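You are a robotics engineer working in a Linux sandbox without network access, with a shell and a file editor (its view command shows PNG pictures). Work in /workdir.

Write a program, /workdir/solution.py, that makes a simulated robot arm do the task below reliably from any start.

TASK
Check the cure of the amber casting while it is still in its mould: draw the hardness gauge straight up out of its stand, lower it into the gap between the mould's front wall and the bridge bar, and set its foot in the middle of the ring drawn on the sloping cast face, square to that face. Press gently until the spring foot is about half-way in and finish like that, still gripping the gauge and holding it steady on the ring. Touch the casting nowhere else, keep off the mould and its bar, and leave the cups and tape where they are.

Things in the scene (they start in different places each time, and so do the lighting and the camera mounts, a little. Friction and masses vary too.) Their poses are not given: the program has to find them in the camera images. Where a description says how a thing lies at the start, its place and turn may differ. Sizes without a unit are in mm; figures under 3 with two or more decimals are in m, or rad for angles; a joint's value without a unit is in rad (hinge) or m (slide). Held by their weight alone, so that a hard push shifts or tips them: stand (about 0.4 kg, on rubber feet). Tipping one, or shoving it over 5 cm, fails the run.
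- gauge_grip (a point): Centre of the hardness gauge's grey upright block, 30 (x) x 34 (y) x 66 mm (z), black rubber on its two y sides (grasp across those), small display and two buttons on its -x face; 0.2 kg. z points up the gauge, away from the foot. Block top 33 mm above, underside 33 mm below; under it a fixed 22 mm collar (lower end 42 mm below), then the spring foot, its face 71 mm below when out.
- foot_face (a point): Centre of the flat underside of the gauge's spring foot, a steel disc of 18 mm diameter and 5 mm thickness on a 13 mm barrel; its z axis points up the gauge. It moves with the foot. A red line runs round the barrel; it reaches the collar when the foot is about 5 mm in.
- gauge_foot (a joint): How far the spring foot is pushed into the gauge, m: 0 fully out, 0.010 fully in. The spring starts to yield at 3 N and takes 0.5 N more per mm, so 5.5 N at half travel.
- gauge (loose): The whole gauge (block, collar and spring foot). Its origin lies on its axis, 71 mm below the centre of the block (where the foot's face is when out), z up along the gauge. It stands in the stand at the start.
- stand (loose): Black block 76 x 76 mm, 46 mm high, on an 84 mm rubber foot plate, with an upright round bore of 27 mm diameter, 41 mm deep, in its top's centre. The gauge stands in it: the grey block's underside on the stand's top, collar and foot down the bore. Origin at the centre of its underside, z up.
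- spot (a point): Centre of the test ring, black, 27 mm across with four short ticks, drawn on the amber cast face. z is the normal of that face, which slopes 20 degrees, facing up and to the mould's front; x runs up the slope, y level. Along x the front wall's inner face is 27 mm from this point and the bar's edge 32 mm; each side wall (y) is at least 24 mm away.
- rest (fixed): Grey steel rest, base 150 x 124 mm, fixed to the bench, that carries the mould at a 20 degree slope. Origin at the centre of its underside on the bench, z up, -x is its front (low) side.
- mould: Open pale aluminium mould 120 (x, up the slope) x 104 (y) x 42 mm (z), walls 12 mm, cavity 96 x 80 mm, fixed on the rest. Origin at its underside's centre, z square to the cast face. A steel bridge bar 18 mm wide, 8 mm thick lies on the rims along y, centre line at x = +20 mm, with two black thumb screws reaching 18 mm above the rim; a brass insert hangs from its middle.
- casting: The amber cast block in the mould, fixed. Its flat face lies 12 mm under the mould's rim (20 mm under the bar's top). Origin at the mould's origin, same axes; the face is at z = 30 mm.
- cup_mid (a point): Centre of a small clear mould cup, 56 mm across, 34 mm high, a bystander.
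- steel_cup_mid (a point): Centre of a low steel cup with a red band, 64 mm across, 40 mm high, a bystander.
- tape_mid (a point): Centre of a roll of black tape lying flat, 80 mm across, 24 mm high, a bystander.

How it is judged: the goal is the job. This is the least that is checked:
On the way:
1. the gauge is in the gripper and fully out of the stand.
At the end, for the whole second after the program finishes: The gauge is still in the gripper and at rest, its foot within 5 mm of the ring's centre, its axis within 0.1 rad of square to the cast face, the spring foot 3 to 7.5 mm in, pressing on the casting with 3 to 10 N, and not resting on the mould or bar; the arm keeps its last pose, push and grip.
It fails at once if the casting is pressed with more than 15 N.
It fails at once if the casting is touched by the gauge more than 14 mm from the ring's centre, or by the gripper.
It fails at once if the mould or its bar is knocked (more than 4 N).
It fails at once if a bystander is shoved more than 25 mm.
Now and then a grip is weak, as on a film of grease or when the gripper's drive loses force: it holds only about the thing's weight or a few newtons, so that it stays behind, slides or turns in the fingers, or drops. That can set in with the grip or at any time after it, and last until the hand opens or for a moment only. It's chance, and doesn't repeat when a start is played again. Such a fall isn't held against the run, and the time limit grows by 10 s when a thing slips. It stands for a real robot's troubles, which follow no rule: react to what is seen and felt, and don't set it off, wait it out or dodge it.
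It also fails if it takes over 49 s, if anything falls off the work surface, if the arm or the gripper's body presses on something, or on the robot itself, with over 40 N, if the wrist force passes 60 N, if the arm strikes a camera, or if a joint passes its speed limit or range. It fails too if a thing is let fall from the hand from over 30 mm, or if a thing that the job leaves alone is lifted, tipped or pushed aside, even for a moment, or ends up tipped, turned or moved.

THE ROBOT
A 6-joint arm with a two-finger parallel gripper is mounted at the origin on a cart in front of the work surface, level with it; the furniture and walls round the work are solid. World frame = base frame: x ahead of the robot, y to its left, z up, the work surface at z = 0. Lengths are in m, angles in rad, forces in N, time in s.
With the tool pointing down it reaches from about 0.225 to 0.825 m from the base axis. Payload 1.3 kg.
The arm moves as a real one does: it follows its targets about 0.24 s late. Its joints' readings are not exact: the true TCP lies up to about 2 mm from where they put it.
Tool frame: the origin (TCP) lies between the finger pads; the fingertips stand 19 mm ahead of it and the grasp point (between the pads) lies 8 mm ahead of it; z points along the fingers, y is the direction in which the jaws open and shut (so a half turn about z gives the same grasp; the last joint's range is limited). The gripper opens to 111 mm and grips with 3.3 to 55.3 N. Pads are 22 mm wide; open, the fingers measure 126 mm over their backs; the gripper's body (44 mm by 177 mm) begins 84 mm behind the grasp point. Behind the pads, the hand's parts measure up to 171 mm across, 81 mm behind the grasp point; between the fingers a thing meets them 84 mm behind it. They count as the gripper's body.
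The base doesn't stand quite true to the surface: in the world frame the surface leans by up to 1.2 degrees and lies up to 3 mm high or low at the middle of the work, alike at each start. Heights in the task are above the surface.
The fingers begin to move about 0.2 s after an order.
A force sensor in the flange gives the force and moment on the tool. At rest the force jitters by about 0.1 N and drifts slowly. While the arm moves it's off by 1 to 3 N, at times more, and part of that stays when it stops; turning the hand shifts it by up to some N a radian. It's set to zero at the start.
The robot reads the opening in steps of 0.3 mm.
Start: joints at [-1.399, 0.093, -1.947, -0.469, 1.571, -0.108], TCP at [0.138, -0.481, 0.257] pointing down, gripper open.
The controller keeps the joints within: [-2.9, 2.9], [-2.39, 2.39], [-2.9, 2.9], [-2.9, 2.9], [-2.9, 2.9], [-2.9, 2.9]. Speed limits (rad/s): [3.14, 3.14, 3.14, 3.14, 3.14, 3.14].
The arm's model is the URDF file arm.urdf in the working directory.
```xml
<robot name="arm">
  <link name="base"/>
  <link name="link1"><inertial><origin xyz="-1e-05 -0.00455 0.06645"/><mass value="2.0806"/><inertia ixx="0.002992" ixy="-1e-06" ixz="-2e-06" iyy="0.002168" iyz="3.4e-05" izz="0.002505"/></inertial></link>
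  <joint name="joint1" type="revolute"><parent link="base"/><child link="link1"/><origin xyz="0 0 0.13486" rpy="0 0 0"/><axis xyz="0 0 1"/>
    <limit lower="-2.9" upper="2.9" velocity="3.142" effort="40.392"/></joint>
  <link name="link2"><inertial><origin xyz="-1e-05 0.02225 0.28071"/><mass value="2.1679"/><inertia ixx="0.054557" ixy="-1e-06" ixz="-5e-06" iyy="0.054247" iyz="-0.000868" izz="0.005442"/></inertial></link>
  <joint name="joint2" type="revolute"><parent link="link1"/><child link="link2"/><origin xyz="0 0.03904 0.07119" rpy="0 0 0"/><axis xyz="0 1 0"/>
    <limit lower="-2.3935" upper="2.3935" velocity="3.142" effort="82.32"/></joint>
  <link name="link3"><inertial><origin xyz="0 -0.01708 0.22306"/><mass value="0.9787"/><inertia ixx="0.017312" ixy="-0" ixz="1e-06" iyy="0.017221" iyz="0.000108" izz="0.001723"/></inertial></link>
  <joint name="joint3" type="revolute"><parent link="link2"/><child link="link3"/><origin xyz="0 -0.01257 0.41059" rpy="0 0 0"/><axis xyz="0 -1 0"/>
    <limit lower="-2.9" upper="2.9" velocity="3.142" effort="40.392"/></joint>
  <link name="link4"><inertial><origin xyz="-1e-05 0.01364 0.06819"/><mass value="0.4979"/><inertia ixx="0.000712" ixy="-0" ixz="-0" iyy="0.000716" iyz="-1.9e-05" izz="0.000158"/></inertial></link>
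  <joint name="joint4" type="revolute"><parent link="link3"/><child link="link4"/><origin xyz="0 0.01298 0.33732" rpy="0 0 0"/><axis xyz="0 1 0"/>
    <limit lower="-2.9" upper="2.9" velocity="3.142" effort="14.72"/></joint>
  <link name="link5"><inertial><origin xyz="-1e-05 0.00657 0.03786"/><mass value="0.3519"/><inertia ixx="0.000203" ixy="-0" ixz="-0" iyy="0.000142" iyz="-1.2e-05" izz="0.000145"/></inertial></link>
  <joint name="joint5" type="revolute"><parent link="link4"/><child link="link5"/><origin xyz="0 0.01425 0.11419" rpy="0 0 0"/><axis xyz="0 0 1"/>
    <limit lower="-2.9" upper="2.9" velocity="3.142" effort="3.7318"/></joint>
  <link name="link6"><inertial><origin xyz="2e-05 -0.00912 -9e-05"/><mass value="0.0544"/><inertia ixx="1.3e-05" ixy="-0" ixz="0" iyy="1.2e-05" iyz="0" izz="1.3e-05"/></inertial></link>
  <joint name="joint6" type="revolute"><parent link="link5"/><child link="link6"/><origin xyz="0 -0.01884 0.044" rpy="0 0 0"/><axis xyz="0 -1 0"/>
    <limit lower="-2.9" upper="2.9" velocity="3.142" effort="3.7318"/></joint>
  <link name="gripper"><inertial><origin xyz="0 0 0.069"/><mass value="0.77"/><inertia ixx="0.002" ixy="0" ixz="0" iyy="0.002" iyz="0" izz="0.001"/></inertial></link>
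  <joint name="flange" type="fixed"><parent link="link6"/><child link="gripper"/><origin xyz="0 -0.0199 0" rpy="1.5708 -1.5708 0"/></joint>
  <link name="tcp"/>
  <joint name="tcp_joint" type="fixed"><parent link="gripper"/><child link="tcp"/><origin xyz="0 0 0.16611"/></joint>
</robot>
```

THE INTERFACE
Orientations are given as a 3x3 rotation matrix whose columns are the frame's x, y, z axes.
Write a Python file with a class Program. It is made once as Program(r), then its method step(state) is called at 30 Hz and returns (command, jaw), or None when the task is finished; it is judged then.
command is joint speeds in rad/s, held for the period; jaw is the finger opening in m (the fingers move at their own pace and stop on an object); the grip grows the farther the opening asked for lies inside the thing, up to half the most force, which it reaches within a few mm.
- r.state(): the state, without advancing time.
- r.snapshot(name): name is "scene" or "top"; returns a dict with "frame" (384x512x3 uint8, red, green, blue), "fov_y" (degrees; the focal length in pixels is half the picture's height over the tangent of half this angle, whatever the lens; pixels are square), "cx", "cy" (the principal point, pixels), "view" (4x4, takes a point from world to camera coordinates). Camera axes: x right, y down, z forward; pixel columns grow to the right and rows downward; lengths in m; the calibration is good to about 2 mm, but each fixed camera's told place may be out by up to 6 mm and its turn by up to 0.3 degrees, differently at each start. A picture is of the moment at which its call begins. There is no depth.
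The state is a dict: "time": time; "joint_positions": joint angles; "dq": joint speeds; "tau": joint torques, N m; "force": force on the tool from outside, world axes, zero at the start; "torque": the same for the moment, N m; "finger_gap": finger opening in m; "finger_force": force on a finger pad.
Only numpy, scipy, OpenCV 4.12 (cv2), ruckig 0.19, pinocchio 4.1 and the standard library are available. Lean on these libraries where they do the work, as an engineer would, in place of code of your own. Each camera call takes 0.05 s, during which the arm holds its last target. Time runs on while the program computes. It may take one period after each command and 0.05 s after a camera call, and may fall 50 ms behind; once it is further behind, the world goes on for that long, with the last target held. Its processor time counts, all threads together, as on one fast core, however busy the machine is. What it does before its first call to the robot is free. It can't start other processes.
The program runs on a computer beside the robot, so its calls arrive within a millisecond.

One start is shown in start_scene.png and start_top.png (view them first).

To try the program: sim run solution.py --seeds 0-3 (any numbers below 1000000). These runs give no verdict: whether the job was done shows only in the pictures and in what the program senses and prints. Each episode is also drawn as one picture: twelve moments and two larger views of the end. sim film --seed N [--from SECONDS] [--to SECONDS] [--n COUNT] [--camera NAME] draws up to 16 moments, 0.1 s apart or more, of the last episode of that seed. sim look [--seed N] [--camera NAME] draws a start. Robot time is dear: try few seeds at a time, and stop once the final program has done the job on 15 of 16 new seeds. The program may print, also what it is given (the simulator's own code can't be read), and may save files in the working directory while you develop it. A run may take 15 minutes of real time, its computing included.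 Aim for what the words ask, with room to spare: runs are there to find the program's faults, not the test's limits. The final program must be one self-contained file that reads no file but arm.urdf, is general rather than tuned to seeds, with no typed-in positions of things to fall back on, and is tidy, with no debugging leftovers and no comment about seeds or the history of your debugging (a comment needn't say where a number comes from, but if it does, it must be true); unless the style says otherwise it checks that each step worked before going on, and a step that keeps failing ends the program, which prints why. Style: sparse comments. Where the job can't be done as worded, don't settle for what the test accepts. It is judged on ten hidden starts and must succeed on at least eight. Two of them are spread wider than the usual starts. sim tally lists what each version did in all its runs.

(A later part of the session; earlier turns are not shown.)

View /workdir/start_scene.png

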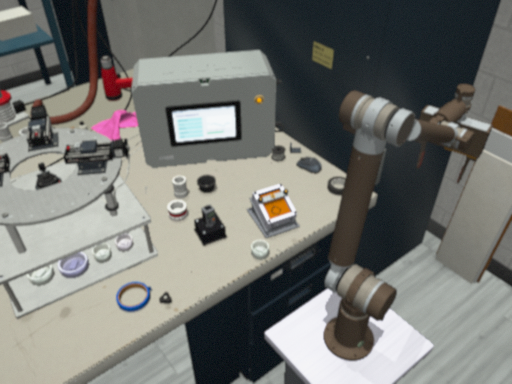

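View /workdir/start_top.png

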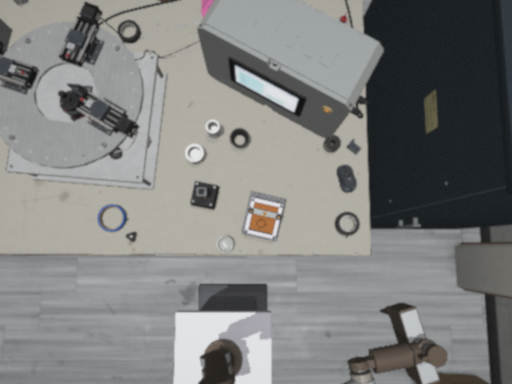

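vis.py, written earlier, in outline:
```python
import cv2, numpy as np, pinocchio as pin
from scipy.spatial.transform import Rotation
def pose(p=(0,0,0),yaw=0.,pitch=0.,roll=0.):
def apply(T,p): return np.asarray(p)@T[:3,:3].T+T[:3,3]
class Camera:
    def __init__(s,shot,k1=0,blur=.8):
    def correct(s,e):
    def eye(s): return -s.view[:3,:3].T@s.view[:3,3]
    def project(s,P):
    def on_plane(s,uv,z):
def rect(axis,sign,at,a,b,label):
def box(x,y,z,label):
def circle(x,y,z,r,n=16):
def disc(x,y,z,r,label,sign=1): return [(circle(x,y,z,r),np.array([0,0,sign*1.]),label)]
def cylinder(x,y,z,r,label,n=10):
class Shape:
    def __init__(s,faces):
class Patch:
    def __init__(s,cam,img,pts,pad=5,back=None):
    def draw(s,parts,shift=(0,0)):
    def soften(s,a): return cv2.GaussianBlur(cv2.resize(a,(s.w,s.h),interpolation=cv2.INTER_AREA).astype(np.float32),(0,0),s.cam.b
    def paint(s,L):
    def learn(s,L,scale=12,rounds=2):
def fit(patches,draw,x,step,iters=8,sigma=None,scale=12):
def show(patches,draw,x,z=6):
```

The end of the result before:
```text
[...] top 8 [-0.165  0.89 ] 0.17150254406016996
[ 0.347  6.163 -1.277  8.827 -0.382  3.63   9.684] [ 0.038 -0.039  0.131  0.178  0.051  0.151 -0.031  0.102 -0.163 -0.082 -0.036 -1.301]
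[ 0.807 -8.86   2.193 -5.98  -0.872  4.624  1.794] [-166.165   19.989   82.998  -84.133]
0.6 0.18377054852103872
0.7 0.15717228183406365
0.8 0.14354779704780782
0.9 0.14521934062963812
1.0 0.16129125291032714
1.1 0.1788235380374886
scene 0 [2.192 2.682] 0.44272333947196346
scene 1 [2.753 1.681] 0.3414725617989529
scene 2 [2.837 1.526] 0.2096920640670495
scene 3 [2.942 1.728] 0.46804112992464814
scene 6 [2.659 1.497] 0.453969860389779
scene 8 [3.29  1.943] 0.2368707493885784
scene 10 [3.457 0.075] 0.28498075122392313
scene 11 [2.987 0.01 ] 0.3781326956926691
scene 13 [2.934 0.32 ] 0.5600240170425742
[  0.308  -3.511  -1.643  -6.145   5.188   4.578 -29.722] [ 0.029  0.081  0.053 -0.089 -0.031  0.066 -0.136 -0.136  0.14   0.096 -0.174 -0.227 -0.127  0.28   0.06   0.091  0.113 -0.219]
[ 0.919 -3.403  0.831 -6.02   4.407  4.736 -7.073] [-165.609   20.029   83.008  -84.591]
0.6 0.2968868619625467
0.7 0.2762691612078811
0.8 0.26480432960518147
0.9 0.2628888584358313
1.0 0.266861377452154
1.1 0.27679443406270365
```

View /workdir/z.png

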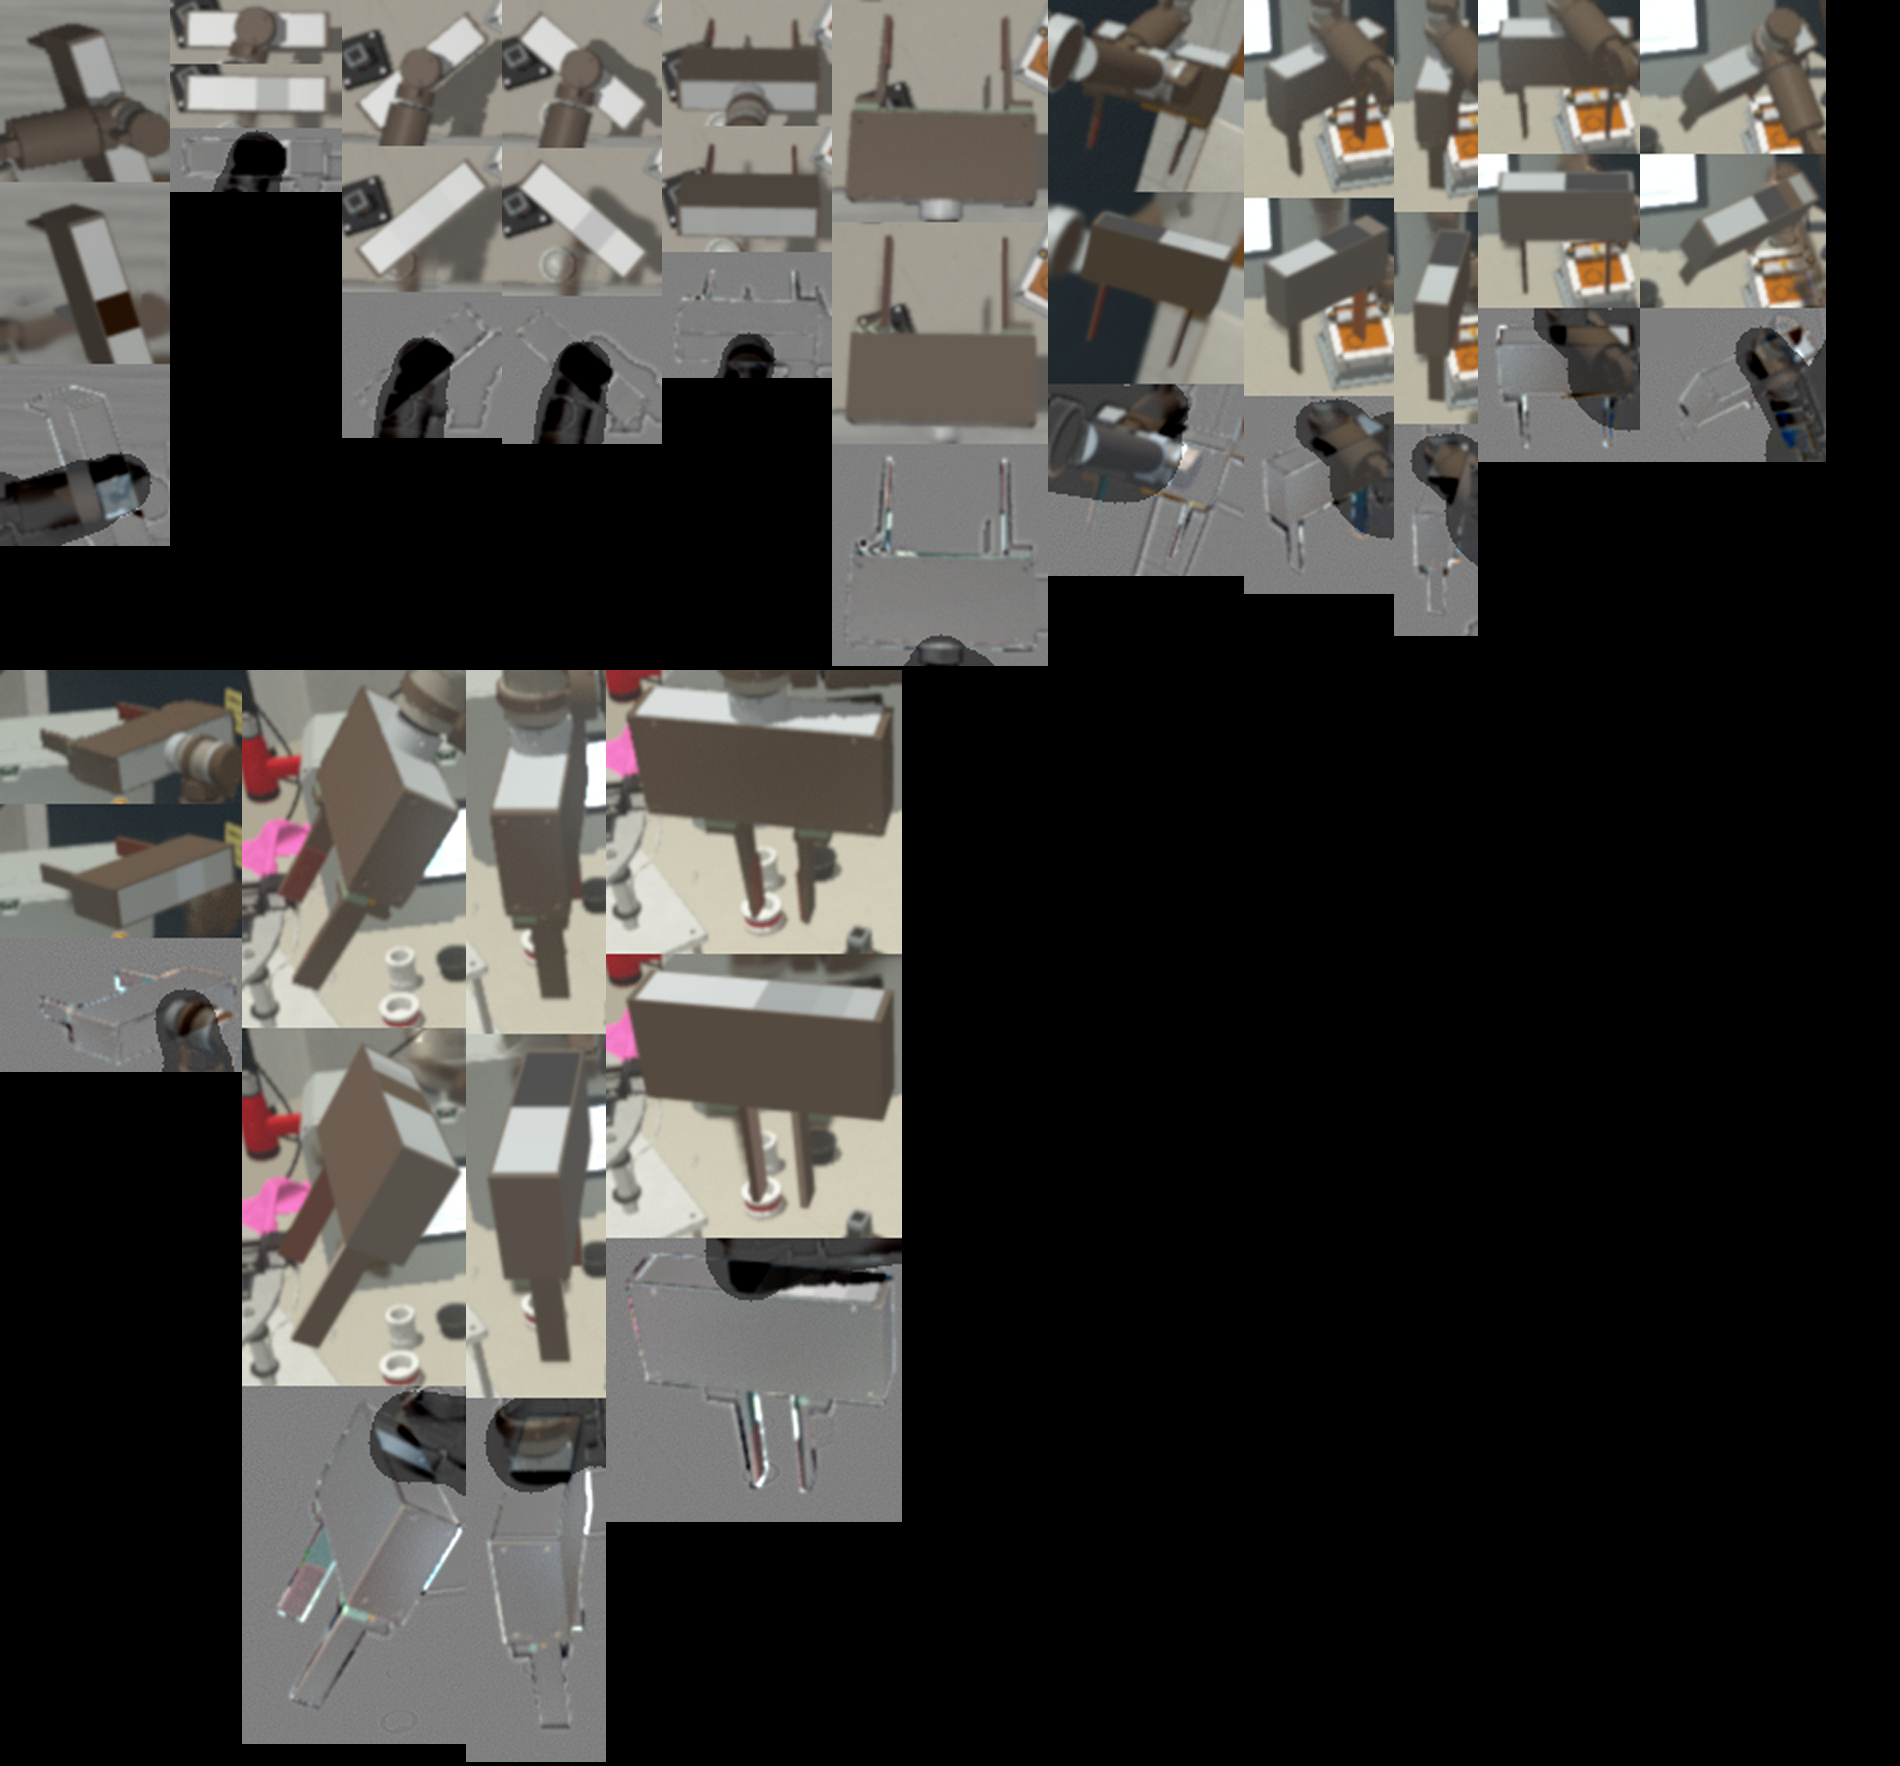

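```bash
cd /workdir; cat > o1.py <<'E'
import pickle,time,glob
from vis import *
from functools import lru_cache
np.set_printoptions(precision=3,suppress=True,linewidth=170)
@lru_cache(None)
def gauge(ix=8,iy=10,rx=12,r0=-24,r1=26,dy=12,d0=6,d1=25,by=7,bz=-10):
    F=box((-15,15),(-17,17),(-33,33),'block')+rect(2,1,33,(-ix,ix),(-iy,iy),'cap')
    for sg in(-1,1): F+=rect(1,sg,17*sg,(-rx,rx),(r0,r1),'rubber')
    F+=rect(0,-1,-15,(-dy,dy),(d0,d1),'display')+rect(0,-1,-16,(-by-3.5,-by+3.5),(bz-3.5,bz+3.5),'orange')+rect(0,-1,-16,(by-3.5,by+3.5),(bz-3.5,bz+3.5),'button')
    return Shape(F)
@lru_cache(None)
def stand(s=30,r=4,h=4):
    F=box((-42,42),(-42,42),(0,h),'feet')+box((-38,38),(-38,38),(h,46),'stand')
    for a in(-s,s):
        for b in(-s,s): F+=disc(a,b,47,r,'screw')
    return Shape(F)
@lru_cache(None)
def mould(bl=52,sy=46,sr=7,hx=54,hy=46):
    F=box((-60,60),(-52,52),(-30,12),'wall')+rect(2,1,0,(-48,48),(-40,40),'amber')
    F=[f for f in F if f[2]!='wall+z']
    for sg in(-1,1): F+=rect(0,-sg,48*sg,(-40,40),(0,12),'inx%d'%sg)+rect(1,-sg,40*sg,(-48,48),(0,12),'iny%d'%sg)
    for sg in(-1,1): F+=rect(2,1,12,sorted((48*sg,60*sg)),(-52,52),'rim')+rect(2,1,12,(-48,48),sorted((40*sg,52*sg)),'rim')
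    for a in(-hx,hx):
        for b in(-hy,hy): F+=disc(a,b,12,3,'hole')
    F+=box((11,29),(-bl,bl),(12,20),'bar')+disc(20,0,22,5,'insert')
    for sg in(-1,1): F+=cylinder(20,sg*sy,(20,28),sr,'thumb')+disc(20,sg*sy,30,3,'brass')
    return Shape(F)
a,b=circle(0,0,0,14.2,24),circle(0,0,0,12,24)
RING=Shape([(np.array([a[i-1],a[i],b[i],b[i-1]]),np.array([0,0,1.]),'ring') for i in range(24)])
SL=np.radians(20)
def find_mould(cam,im):
    hsv=cv2.cvtColor(im.astype(np.uint8),cv2.COLOR_RGB2HSV); m=cv2.inRange(hsv,(7,125,90),(24,255,255))
    n,lab,st,c=cv2.connectedComponentsWithStats(m,connectivity=4); o=np.argsort(-st[1:,4])+1
    print('   areas',st[o[:4],4])
    big=o[0]; small=[k for k in o[1:] if np.linalg.norm(c[k]-c[big])<25][0]
    A,B=cam.on_plane(c[big],.055),cam.on_plane(c[small],.075); yaw=np.arctan2(*(B-A)[1::-1])
    return np.r_[apply(pose(A,yaw,-SL),[.019,0,0]),yaw]
def find_stand(cam,im):
    g=im.mean(2).astype(np.float32); best=[]; c=cam.on_plane(cam.c,0)
    for yaw in np.radians(range(0,90,10)):
        p=Patch(cam,im,c+np.array([[-.06,-.06,0],[.06,.06,0]]),0); L=p.draw([(stand(),pose(c,yaw))])
        t=p.soften(np.where((L==0)|(L==LABELS['screw']),255,0).astype(np.uint8))
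        r=cv2.matchTemplate(g,t,cv2.TM_CCOEFF_NORMED); _,v,_,l=cv2.minMaxLoc(r)
        cv2.circle(r,l,15,0,-1)
        best.append((v,r.max(),*cam.on_plane(np.array(l)+cam.project(c+[0,0,.03])-p.lo,.03)[:2],yaw))
    print('   ',np.array(max(best)),max(b[1] for b in best)); return np.array(max(best)[2:])
def search(p,draw,r=4):
    best=[]
    for a in range(-r,r+1):
        for b in range(-r,r+1): p.learn(draw((a,b)),rounds=1); best.append((p.cost,a,b))
    return np.array(min(best)[1:],float)
if __name__=='__main__':
  R=[];R2=[];G=[];MO=[]
  for f in sorted(glob.glob('d/c*.pkl')):
    d=pickle.load(open(f,'rb')); N=('top','scene'); cams=[Camera(d[n][0],blur=.85) for n in N]; ims=[np.mean([o['frame'] for o in d[n]],0) for n in N]
    m=find_mould(cams[0],ims[0]); s=find_stand(cams[0],ims[0])
    pts=apply(pose(m[:3],m[3],-SL),np.array([[x,y,z] for x in(-60,60) for y in(-52,52) for z in (0,20)])*MM)
    P=[Patch(c,i,pts,6) for c,i in zip(cams,ims)]
    def draw(p,x,m=m):
        T=pose(m[:3],x[4],-SL); return p.draw([(mould(),T),(RING,T@pose([-.021,x[5],0]))],x[2*p.k:2*p.k+2])
    x=np.r_[0,0,0,0,m[3],0]
    for k,p in enumerate(P): p.k=k; x[2*k:2*k+2]=search(p,lambda sh:draw(p,np.r_[sh,sh,x[4:]]),5)
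    x=fit(P,draw,x,[.4]*4+[.02,.001]); c=[]
    for y in np.arange(-.018,.019,.002): x[5]=y; c.append((sum(p.learn(draw(p,x)) or p.cost for p in P),y))
    x[5]=min(c)[1]; x=fit(P,draw,x,[.4]*4+[.02,.001]); print('mould',m,x,[p.cost for p in P]); R+=show(P,draw,x,4); MO.append((P,m,x))
    pts=np.r_[s[:2],0]+np.array([[x,y,z] for x in(-55,55) for y in(-55,55) for z in (0,100)])*MM
    P=[Patch(c,i,pts,4) for c,i in zip(cams,ims)]
    def draw(p,x,s=s): return p.draw([(stand(),pose([*s[:2],0],x[4])),(gauge(),pose([s[0]+x[6],s[1]+x[7],.079],x[5]))],x[2*p.k:2*p.k+2])
    x=np.r_[0,0,0,0,s[2],0,0,0]
    for k,p in enumerate(P): p.k=k; x[2*k:2*k+2]=search(p,lambda sh:draw(p,np.r_[sh,sh,x[4:]]),5)
    st=[.4]*4+[.03,.08,.001,.001]; x=fit(P,draw,x,st,4); c=[]
    for y in np.radians(range(-180,180,15)): x[5]=y; c.append((sum(p.learn(draw(p,x)) or p.cost for p in P),y))
    x[5]=min(c)[1]; x=fit(P,draw,x,st); print('stand',s,x,[p.cost for p in P],np.array(sorted(c)[:4]).ravel()); R2+=show(P,draw,x,4); G.append((P,s,x))
  sheet(R,'z.png'); sheet(R2,'z2.png'); pickle.dump((G,MO),open('d/fits.pkl','wb'))
E
python3 o1.py
```

View /workdir/z.png

View /workdir/z2.png

```text
   areas [338  90  12]
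    [0.924 0.753 0.467 0.053 0.349] 0.7763386
mould [ 0.557 -0.232  0.061 -0.495] [ 0.101 -0.623  2.428  0.686 -0.488  0.012] [0.25369435364269016, 0.4103642745176043]
stand [0.467 0.053 0.349] [-0.814  0.364  1.959  4.051  0.311  0.618 -0.     0.001] [0.3112238541438762, 0.1587021377309105] [ 0.481  0.524  0.487 -2.618  0.527  0.785  0.55  -2.356]
   areas [336  95  17]
    [0.939 0.775 0.462 0.06  0.175] 0.7954276
mould [ 0.553 -0.172  0.061  0.476] [-0.602 -0.819 -0.983 -2.26   0.446 -0.003] [0.24706020025802594, 0.32094823191003846]
stand [0.462 0.06  0.175] [ 0.118  0.209 -0.338  0.095  0.253  0.073  0.    -0.001] [0.1804508773546692, 0.3658479213104175] [ 0.541  0.     0.553 -3.142  0.577  0.262  0.599 -2.88 ]
   areas [331  92  11]
    [0.827 0.785 0.531 0.157 0.   ] 0.7929598
mould [ 0.553 -0.204  0.061 -0.404] [ 0.122 -0.556 -0.403  1.618 -0.41   0.007] [0.24540972894724833, 0.4708463033596587]
stand [0.531 0.157 0.   ] [-1.222  0.126 -1.732  4.947  0.058 -0.153  0.    -0.   ] [0.3063860270606041, 0.24289248329709126] [ 0.553  0.     0.557 -0.262  0.562 -3.142  0.567  2.88 ]
   areas [320  87  13]
    [0.906 0.781 0.519 0.138 1.396] 0.7870396
mould [ 0.47  -0.206  0.061  0.084] [-0.439 -0.932 -2.603 -1.892  0.086 -0.003] [0.21884791172575602, 0.4288500384367302]
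stand [0.519 0.138 1.396] [-0.823  0.226 -3.288  1.431  1.454 -0.02  -0.001 -0.   ] [0.15988147335947916, 0.3044287040776672] [ 0.468  0.     0.483 -3.142  0.514 -0.262  0.528  2.88 ]
   areas [342  94  12]
    [0.938 0.742 0.483 0.167 0.349] 0.76829016
mould [ 0.558 -0.191  0.061 -0.421] [ 0.184 -0.565 -1.125 -2.45  -0.421 -0.004] [0.37426791732188325, 0.47810555021891044]
stand [0.483 0.167 0.349] [-0.903  0.704 -1.753  1.829  0.401  0.876 -0.     0.001] [0.17671196856887747, 0.20092392781653678] [ 0.412  0.785  0.422 -2.356  0.466  1.047  0.485 -2.094]
   areas [327  90  13]
    [0.916 0.759 0.424 0.162 0.175] 0.7781929
mould [ 0.517 -0.056  0.061 -0.2  ] [ 0.406 -0.65  -1.613 -2.153 -0.212 -0.004] [0.3614558765421862, 0.7357172684533617]
stand [0.424 0.162 0.175] [-0.822  1.074 -2.038  2.004  0.154  0.523 -0.     0.001] [0.17331500370241282, 0.3818636805654975] [ 0.556  0.524  0.566 -2.618  0.605  0.785  0.621 -2.356]
   areas [289  64   4]
    [0.933 0.79  0.414 0.134 1.047] 0.7902528
mould [ 0.526 -0.174  0.061 -0.114] [-0.019 -0.894 -2.556 -2.366 -0.121 -0.014] [0.2757464457182622, 0.447117572755843]
stand [0.414 0.134 1.047] [-0.499  0.455 -3.04   0.859  1.118 -0.287 -0.    -0.   ] [0.11597246015939698, 0.2171740681681058] [ 0.333 -0.262  0.347  2.88   0.408  0.     0.427 -3.142]
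   areas [344  91  15]
    [0.952 0.772 0.436 0.049 1.396] 0.7818315
mould [ 0.594 -0.19   0.061 -0.27 ] [ 0.051 -0.642  0.937  0.799 -0.272  0.01 ] [0.3738901473835655, 0.6693228491062011]
stand [0.436 0.049 1.396] [-0.767  0.11   0.111  3.802  1.369 -0.347 -0.001  0.   ] [0.11387291146118902, 0.17800973978658163] [ 0.303 -0.262  0.31   2.88   0.345  1.309  0.35  -1.833]
```

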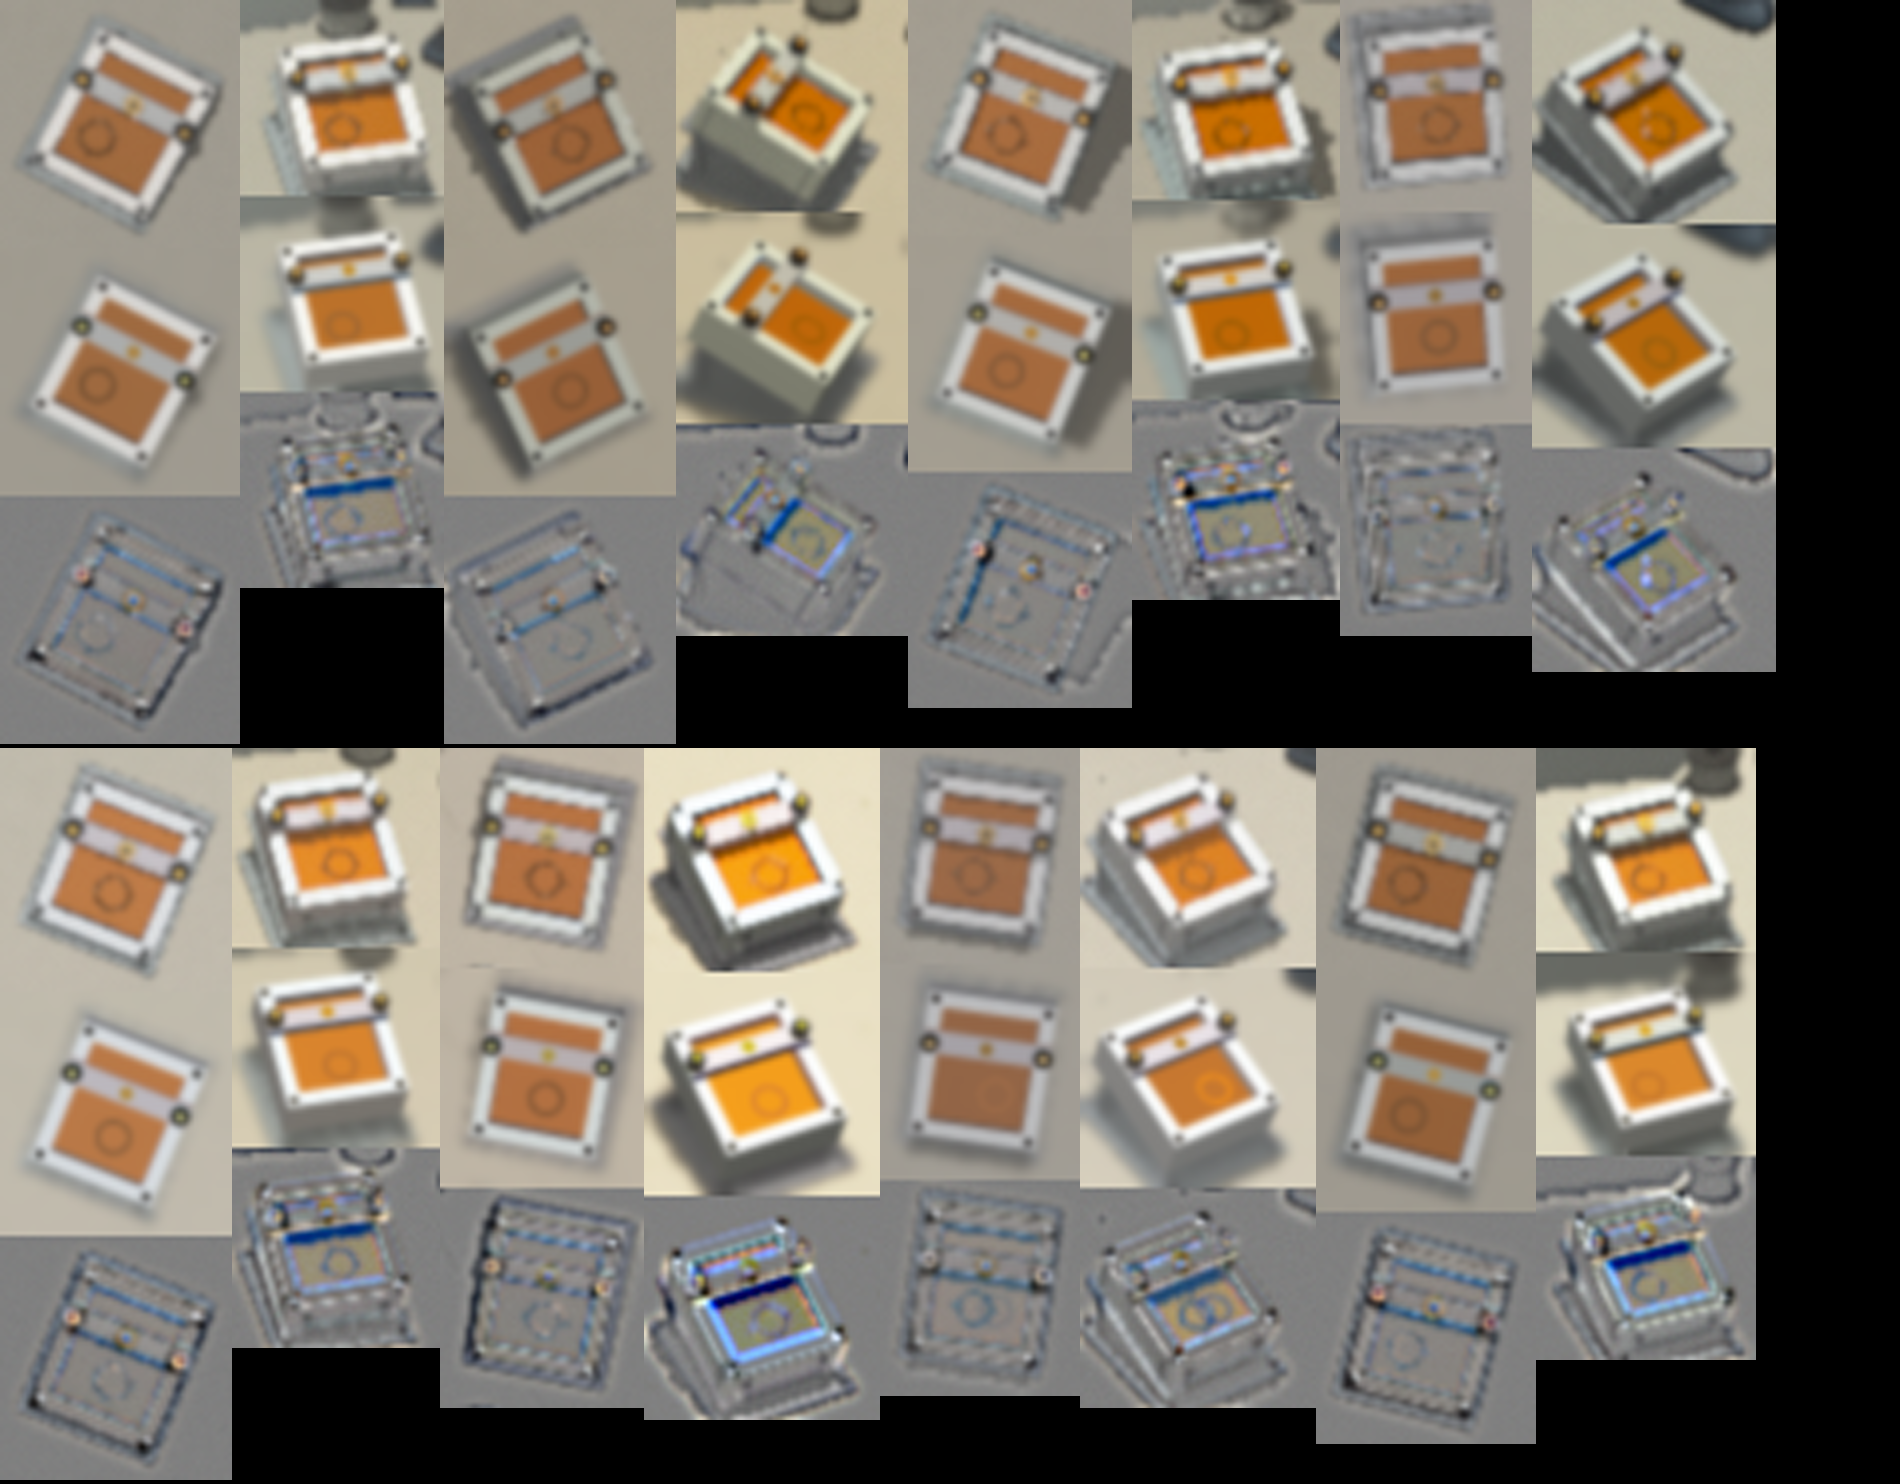

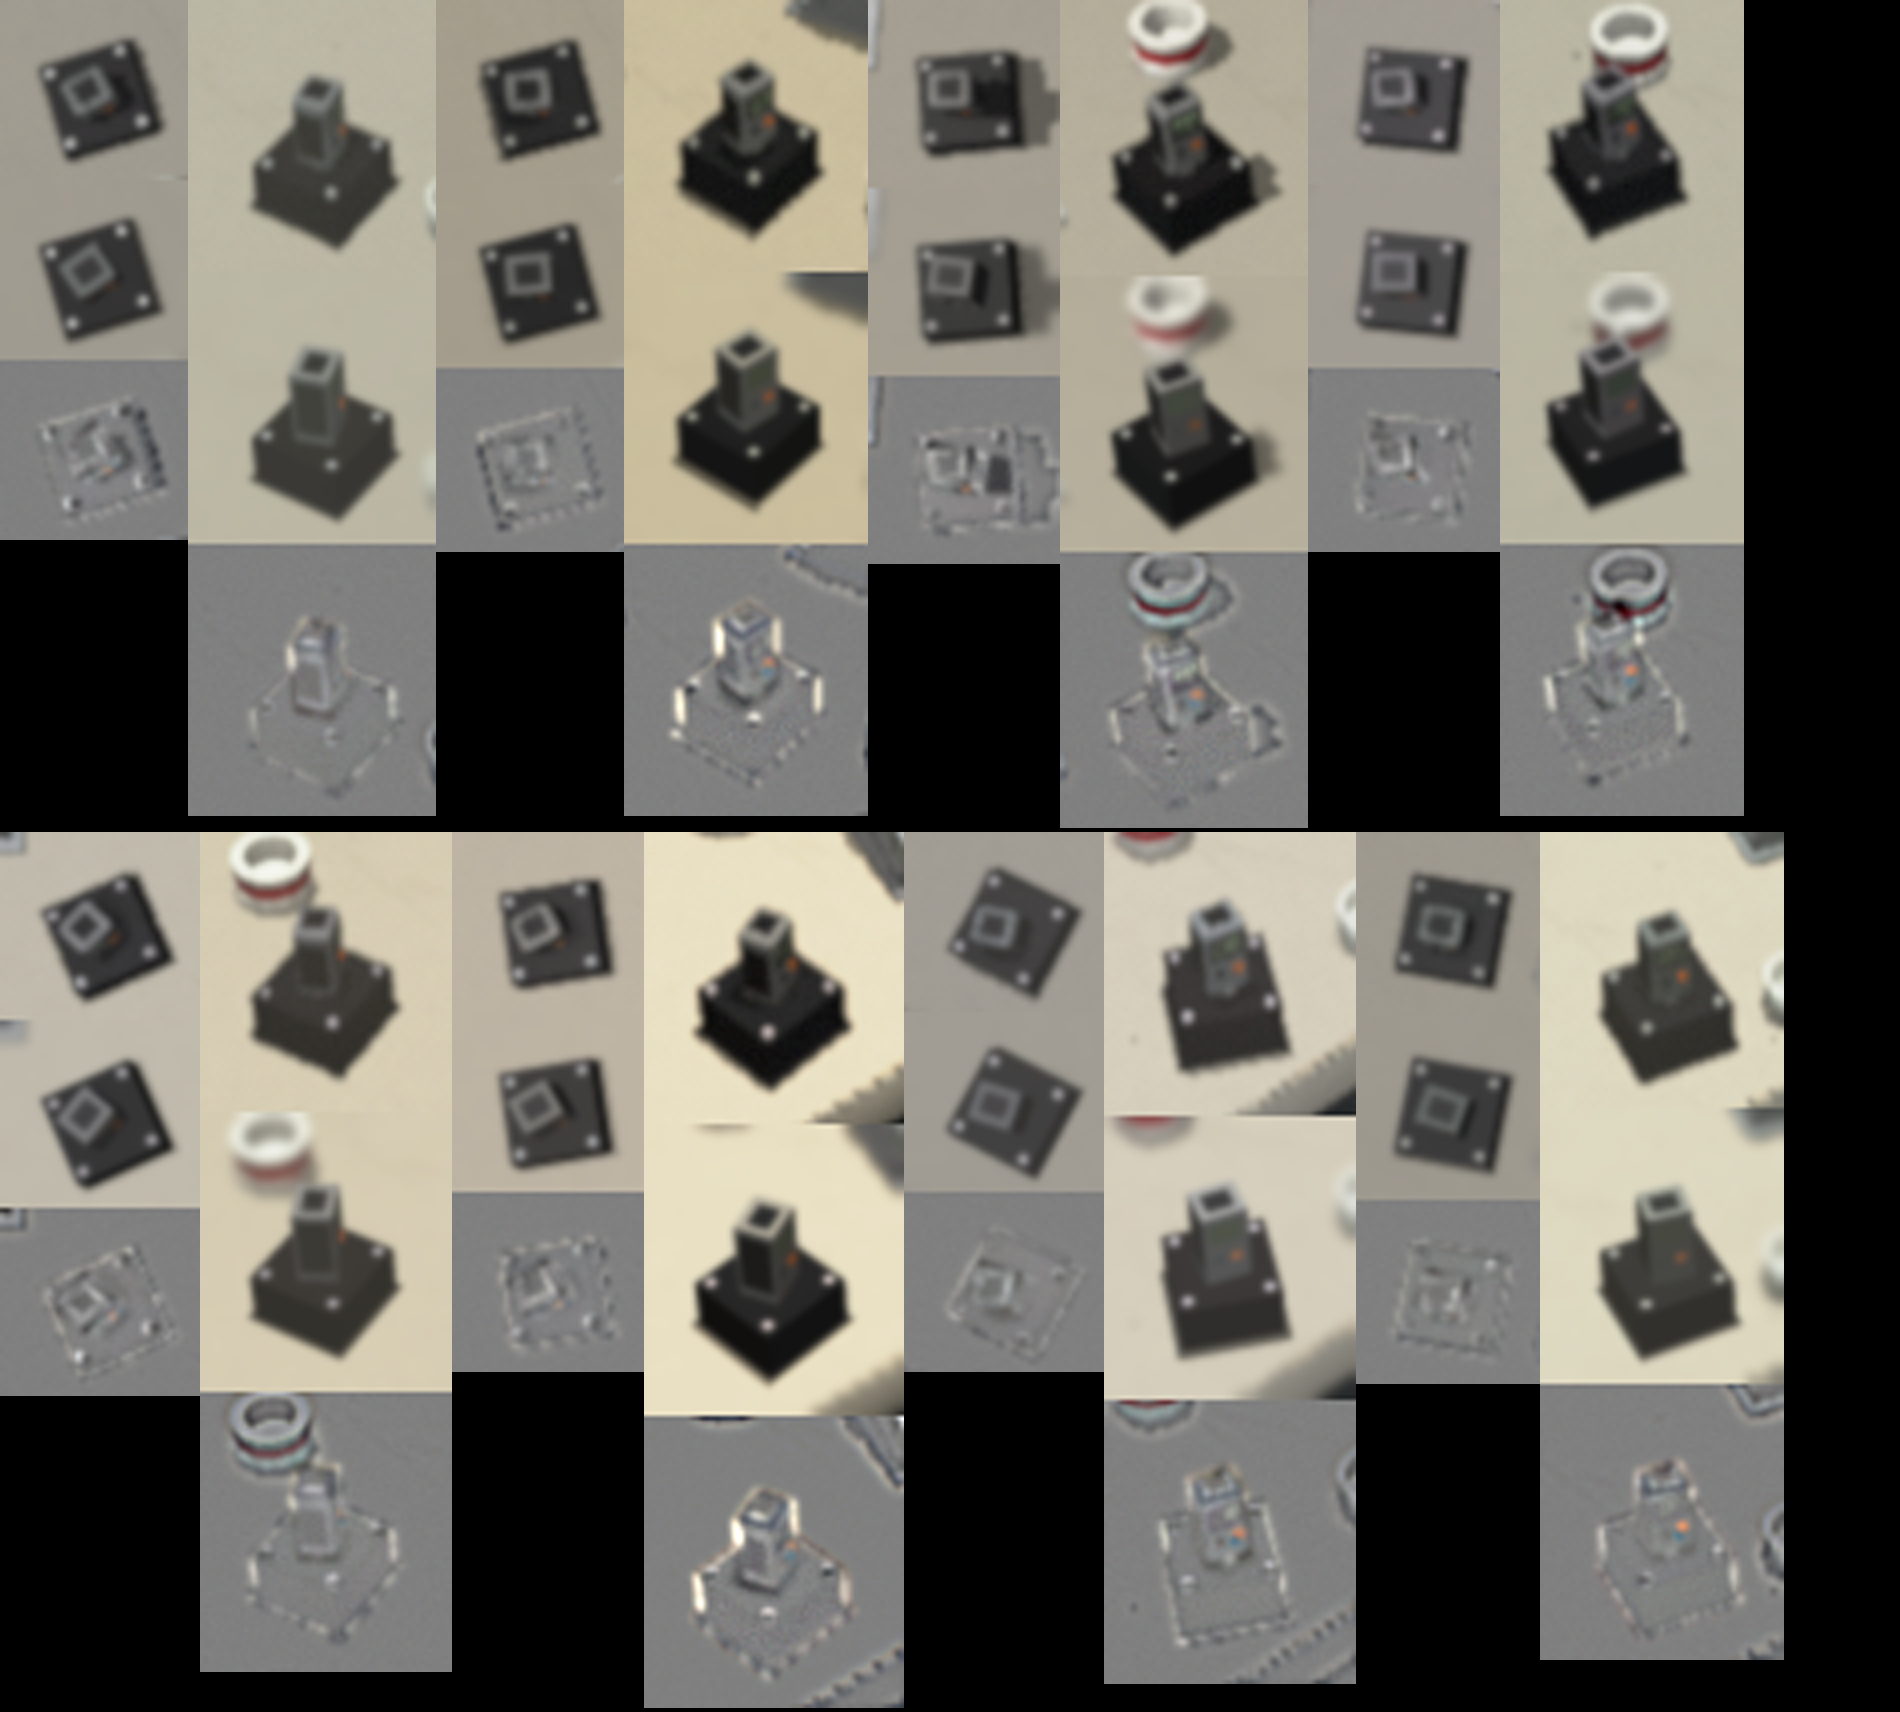

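```bash
cd /workdir; cat > o2.py <<'E'
from o1 import *
import vis
def prism(hx,hy,c,z,label):
    o=np.array([[hx,-hy+c],[hx,hy-c],[hx-c,hy],[c-hx,hy],[-hx,hy-c],[-hx,c-hy],[c-hx,-hy],[hx-c,-hy]],float)
    a,b=np.c_[o,np.full(8,z[0])],np.c_[o,np.full(8,z[1])]
    return [(np.array([a[i-1],a[i],b[i],b[i-1]]),np.cross(a[i]-a[i-1],[0,0,1.]),label+str(i)) for i in range(8)]+[(b,np.array([0,0,1.]),label+'+z')]
@lru_cache(None)
def gauge(hx,hy,c,zt,ix,iy,rx,r0,r1,dy,d0,d1,by,bz,br,cz):
    F=prism(hx,hy,c,(-33,zt),'block')+rect(2,1,cz,(-ix,ix),(-iy,iy),'cap')
    for sg in(-1,1): F+=rect(1,sg,hy*sg,(-rx,rx),(r0,r1),'rubber')
    F+=rect(0,-1,-hx,(-dy,dy),(d0,d1),'display')+rect(0,-1,-16,(-by-br,-by+br),(bz-br,bz+br),'orange')+rect(0,-1,-16,(by-br,by+br),(bz-br,bz+br),'button')
    return Shape(F)
@lru_cache(None)
def stand(s,r,h,w,c,fw,zs,zt):
    F=box((-fw,fw),(-fw,fw),(0,h),'feet')+prism(w,w,c,(h,zt),'stand')
    for a in(-s,s):
        for b in(-s,s): F+=disc(a,b,zs,r,'screw')
    return Shape(F)
@lru_cache(None)
def mould(bl,sy,sr,hx,hy,s0,s1,ox,oy,ix,iy,bw,ir,iz,tz,br,bz,hr):
    F=box((-ox,ox),(-oy,oy),(-30,12),'wall')+rect(2,1,0,(-48,48),(-40,40),'amber')+rect(2,1,0,(s0,s1),(-40,40),'shade')
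    F=[f for f in F if f[2]!='wall+z']
    for sg in(-1,1): F+=rect(0,-sg,ix*sg,(-40,40),(0,12),'inx%d'%sg)+rect(1,-sg,iy*sg,(-48,48),(0,12),'iny%d'%sg)
    for sg in(-1,1): F+=rect(2,1,12,sorted((ix*sg,ox*sg)),(-oy,oy),'rim')+rect(2,1,12,(-ix,ix),sorted((iy*sg,oy*sg)),'rim')
    for a in(-hx,hx):
        for b in(-hy,hy): F+=disc(a,b,12,hr,'hole')
    F+=box((20-bw,20+bw),(-bl,bl),(12,20),'bar')+disc(20,0,iz,ir,'insert')
    for sg in(-1,1): F+=cylinder(20,sg*sy,(20,tz),sr,'thumb')+disc(20,sg*sy,bz,br,'brass')
    return Shape(F)
G,MO=pickle.load(open('d/fits.pkl','rb'))
def dg(p,x,d): s=p.s; return p.draw([(stand(*d[16:]),pose([*s[:2],0],x[4])),(gauge(*d[:16]),pose([s[0]+x[6],s[1]+x[7],.079],x[5]))],x[2*p.k:2*p.k+2])
def dm(p,x,d): T=pose(p.s[:3],x[4],-SL); return p.draw([(mould(*d),T)],x[2*p.k:2*p.k+2])
for data,dr,d,st,name in((G,dg,[15,17,3,33,8,10,12,-24,26,12,6,25,7,-10,3.5,33, 30,4,4,38,2,42,47,46],[.4]*4+[.03,.08,.001,.001],'z2.png'),(MO,dm,[52,46,7,54,46,11,29,60,52,48,40,9,5,22,28,3,30,3],[.4]*4+[.02],'z.png')):
    allp=[]
    for P,s,x in data:
        for p in P: p.s=s; p.x=x[:len(st)]; allp.append(p)
    for it in range(4):
        d=fit(allp,lambda p,d:dr(p,p.x,d),d,[1.]*len(d),4)
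        for P,s,x in data:
            x=fit(P,lambda p,x:dr(p,x,d),P[0].x,st,4)
            for p in P: p.x=x
        print(d.round(1),np.mean([p.cost for p in allp]))
    for P,s,x in data: print(P[0].x)
    sheet(sum([show([p],lambda p,x:dr(p,x,d),p.x,4) for p in allp[:8]],[]),name)
R=[]
for P,s,x in MO:
    T=pose(s[:3],P[0].x[4],-SL); X,Y=np.meshgrid(np.arange(-50,51),np.arange(-45,46),indexing='ij')
    for p in P:
        uv=(p.cam.project(apply(T,np.dstack([X,Y,0*X])*MM))+p.x[2*p.k:2*p.k+2]-p.lo).astype(np.float32)
        im=cv2.remap(p.img,uv,None,cv2.INTER_CUBIC); R.append(cv2.resize(np.clip(im,0,255).astype(np.uint8)[...,::-1],None,fx=2.5,fy=2.5))
        g=im[...,0]+im[...,1]; t=np.linspace(0,2*np.pi,48,endpoint=False); cx,cy=np.meshgrid(np.arange(-26,-16,.25),np.arange(-18,18,.25),indexing='ij')
        samp=lambda r: cv2.remap(g,(cy.reshape(-1,1)+45+r*np.sin(t)).astype(np.float32),(cx.reshape(-1,1)+50+r*np.cos(t)).astype(np.float32),cv2.INTER_LINEAR)
        out=[]
        for r in(12,12.7,13.5):
            sc=np.clip(np.minimum(samp(r-5),samp(r+5))-samp(r),-10,40).mean(1); k=sc.argmax(); out+=[cx.ravel()[k],cy.ravel()[k],sc[k]]
        print(p.k,np.array(out))
sheet(R,'z3.png')
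E
time python3 o2.py
```

View /workdir/z3.png

```text
[ 14.1  16.7   3.7  31.9   8.2   9.1  11.4 -24.9  20.6  14.5   1.6  19.5   7.3  -6.3   4.   34.4  29.8   4.    4.   37.4   0.6  41.9  47.9  46.6] 0.131601721414212
[ 13.8  16.5   2.9  31.2   8.    8.9  10.7 -21.3  19.3  13.5   1.8  18.2   6.9  -6.2   4.2  34.8  29.8   4.1   4.2  37.2   0.3  41.8  47.8  46.8] 0.12319221000431371
[ 13.8  16.4   3.   31.    8.    8.9   9.2 -18.   17.5  13.3   1.8  17.4   7.1  -6.4   4.3  34.9  29.8   4.1   4.5  37.2   0.4  41.6  47.7  46.7] 0.1187285084172606
[ 13.9  16.5   3.2  30.8   8.    8.9   9.  -17.4  17.4  12.7   2.6  16.2   7.   -6.6   4.4  34.9  29.8   4.2   4.7  37.2   0.4  41.6  47.6  46.7] 0.11889415579347735
[-0.949  0.235  1.942  3.996  0.313  0.505 -0.001  0.001]
[-0.101  0.072 -0.271  0.106  0.251  0.095  0.    -0.001]
[-1.395  0.004 -1.75   4.89   0.061 -0.007 -0.001  0.001]
[-0.846  0.116 -3.175  1.364  1.457  0.072 -0.     0.001]
[-1.127  0.643 -1.754  1.721  0.4    0.798 -0.001  0.   ]
[-0.917  0.957 -1.882  1.986  0.153  0.482 -0.001  0.001]
[-0.521  0.445 -2.995  0.827  1.121 -0.178 -0.     0.   ]
[-0.849  0.039  0.116  3.811  1.373 -0.23  -0.001  0.001]
[51.3 45.3  7.6 54.4 46.8  8.4 31.4 60.3 52.  47.6 39.7  9.1  6.2 22.2 28.6  3.7 29.9  3.2] 0.3379271830214833
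[51.1 45.3  7.7 54.5 46.9  7.5 32.7 60.5 52.1 47.5 39.6  9.1  7.1 22.2 29.   3.8 30.5  3.4] 0.3346609883761898
[51.3 45.2  7.8 54.5 47.   7.4 32.6 60.5 52.1 47.5 39.6  9.1  7.4 22.1 29.   3.9 30.5  3.6] 0.33222893061241754
[51.3 45.3  7.8 54.5 47.   7.4 32.7 60.5 52.1 47.5 39.6  9.1  7.5 22.  29.   4.  30.6  3.7] 0.33175706813639794
[ 0.078 -0.641  2.435  0.679 -0.491]
[-0.632 -0.751 -0.983 -2.236  0.448]
[ 0.156 -0.558 -0.366  1.585 -0.411]
[-0.445 -0.952 -2.629 -1.9    0.085]
[ 0.177 -0.546 -1.116 -2.507 -0.422]
[ 0.455 -0.641 -1.508 -2.391 -0.214]
[-0.046 -0.919 -2.581 -2.437 -0.123]
[ 0.001 -0.67   1.027  0.648 -0.273]
0 [-22.5    12.     19.129 -22.     12.25   25.749 -21.75   12.5    26.931]
1 [-20.5    12.5    19.471 -20.     12.25   25.851 -20.25   12.5    26.053]
0 [-22.5    -3.     14.494 -21.75   -3.     20.069 -21.75   -3.     21.287]
1 [-20.25   -3.25   16.539 -20.5    -2.5    21.45  -20.5    -2.25   20.578]
0 [-21.5     5.5    12.343 -21.5     6.     19.713 -21.5     6.5    25.2  ]
1 [-21.      7.25   21.245 -20.75    7.25   25.998 -20.5     7.     24.467]
0 [-21.75   -3.5    12.64  -21.75   -3.25   18.013 -21.5    -3.     19.812]
1 [-22.25   -2.75   14.136 -21.75   -2.5    17.518 -21.     -2.25   18.168]
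0 [-21.75   -4.     20.379 -21.25   -3.75   28.595 -21.     -3.5    31.194]
1 [-20.25   -4.25   25.558 -20.     -4.25   31.93  -20.25   -4.     30.187]
0 [-21.5    -2.5    21.663 -21.75   -2.75   28.677 -21.75   -2.75   28.666]
1 [-20.5    -4.     21.094 -20.25   -4.     25.751 -20.     -4.25   24.604]
0 [-22.      2.75    9.852 -21.75    3.25   14.244 -21.5     3.5    15.848]
1 [-21.      4.25   19.11  -20.5     3.75   23.253 -20.      3.5    21.562]
0 [-21.5    10.     16.675 -22.     10.5    22.953 -22.     11.     25.204]
1 [-19.75   10.5    24.125 -19.5    10.75   29.146 -19.5    10.5    28.209]

real	0m10.487s
user	0m17.139s
sys	0m0.108s
```

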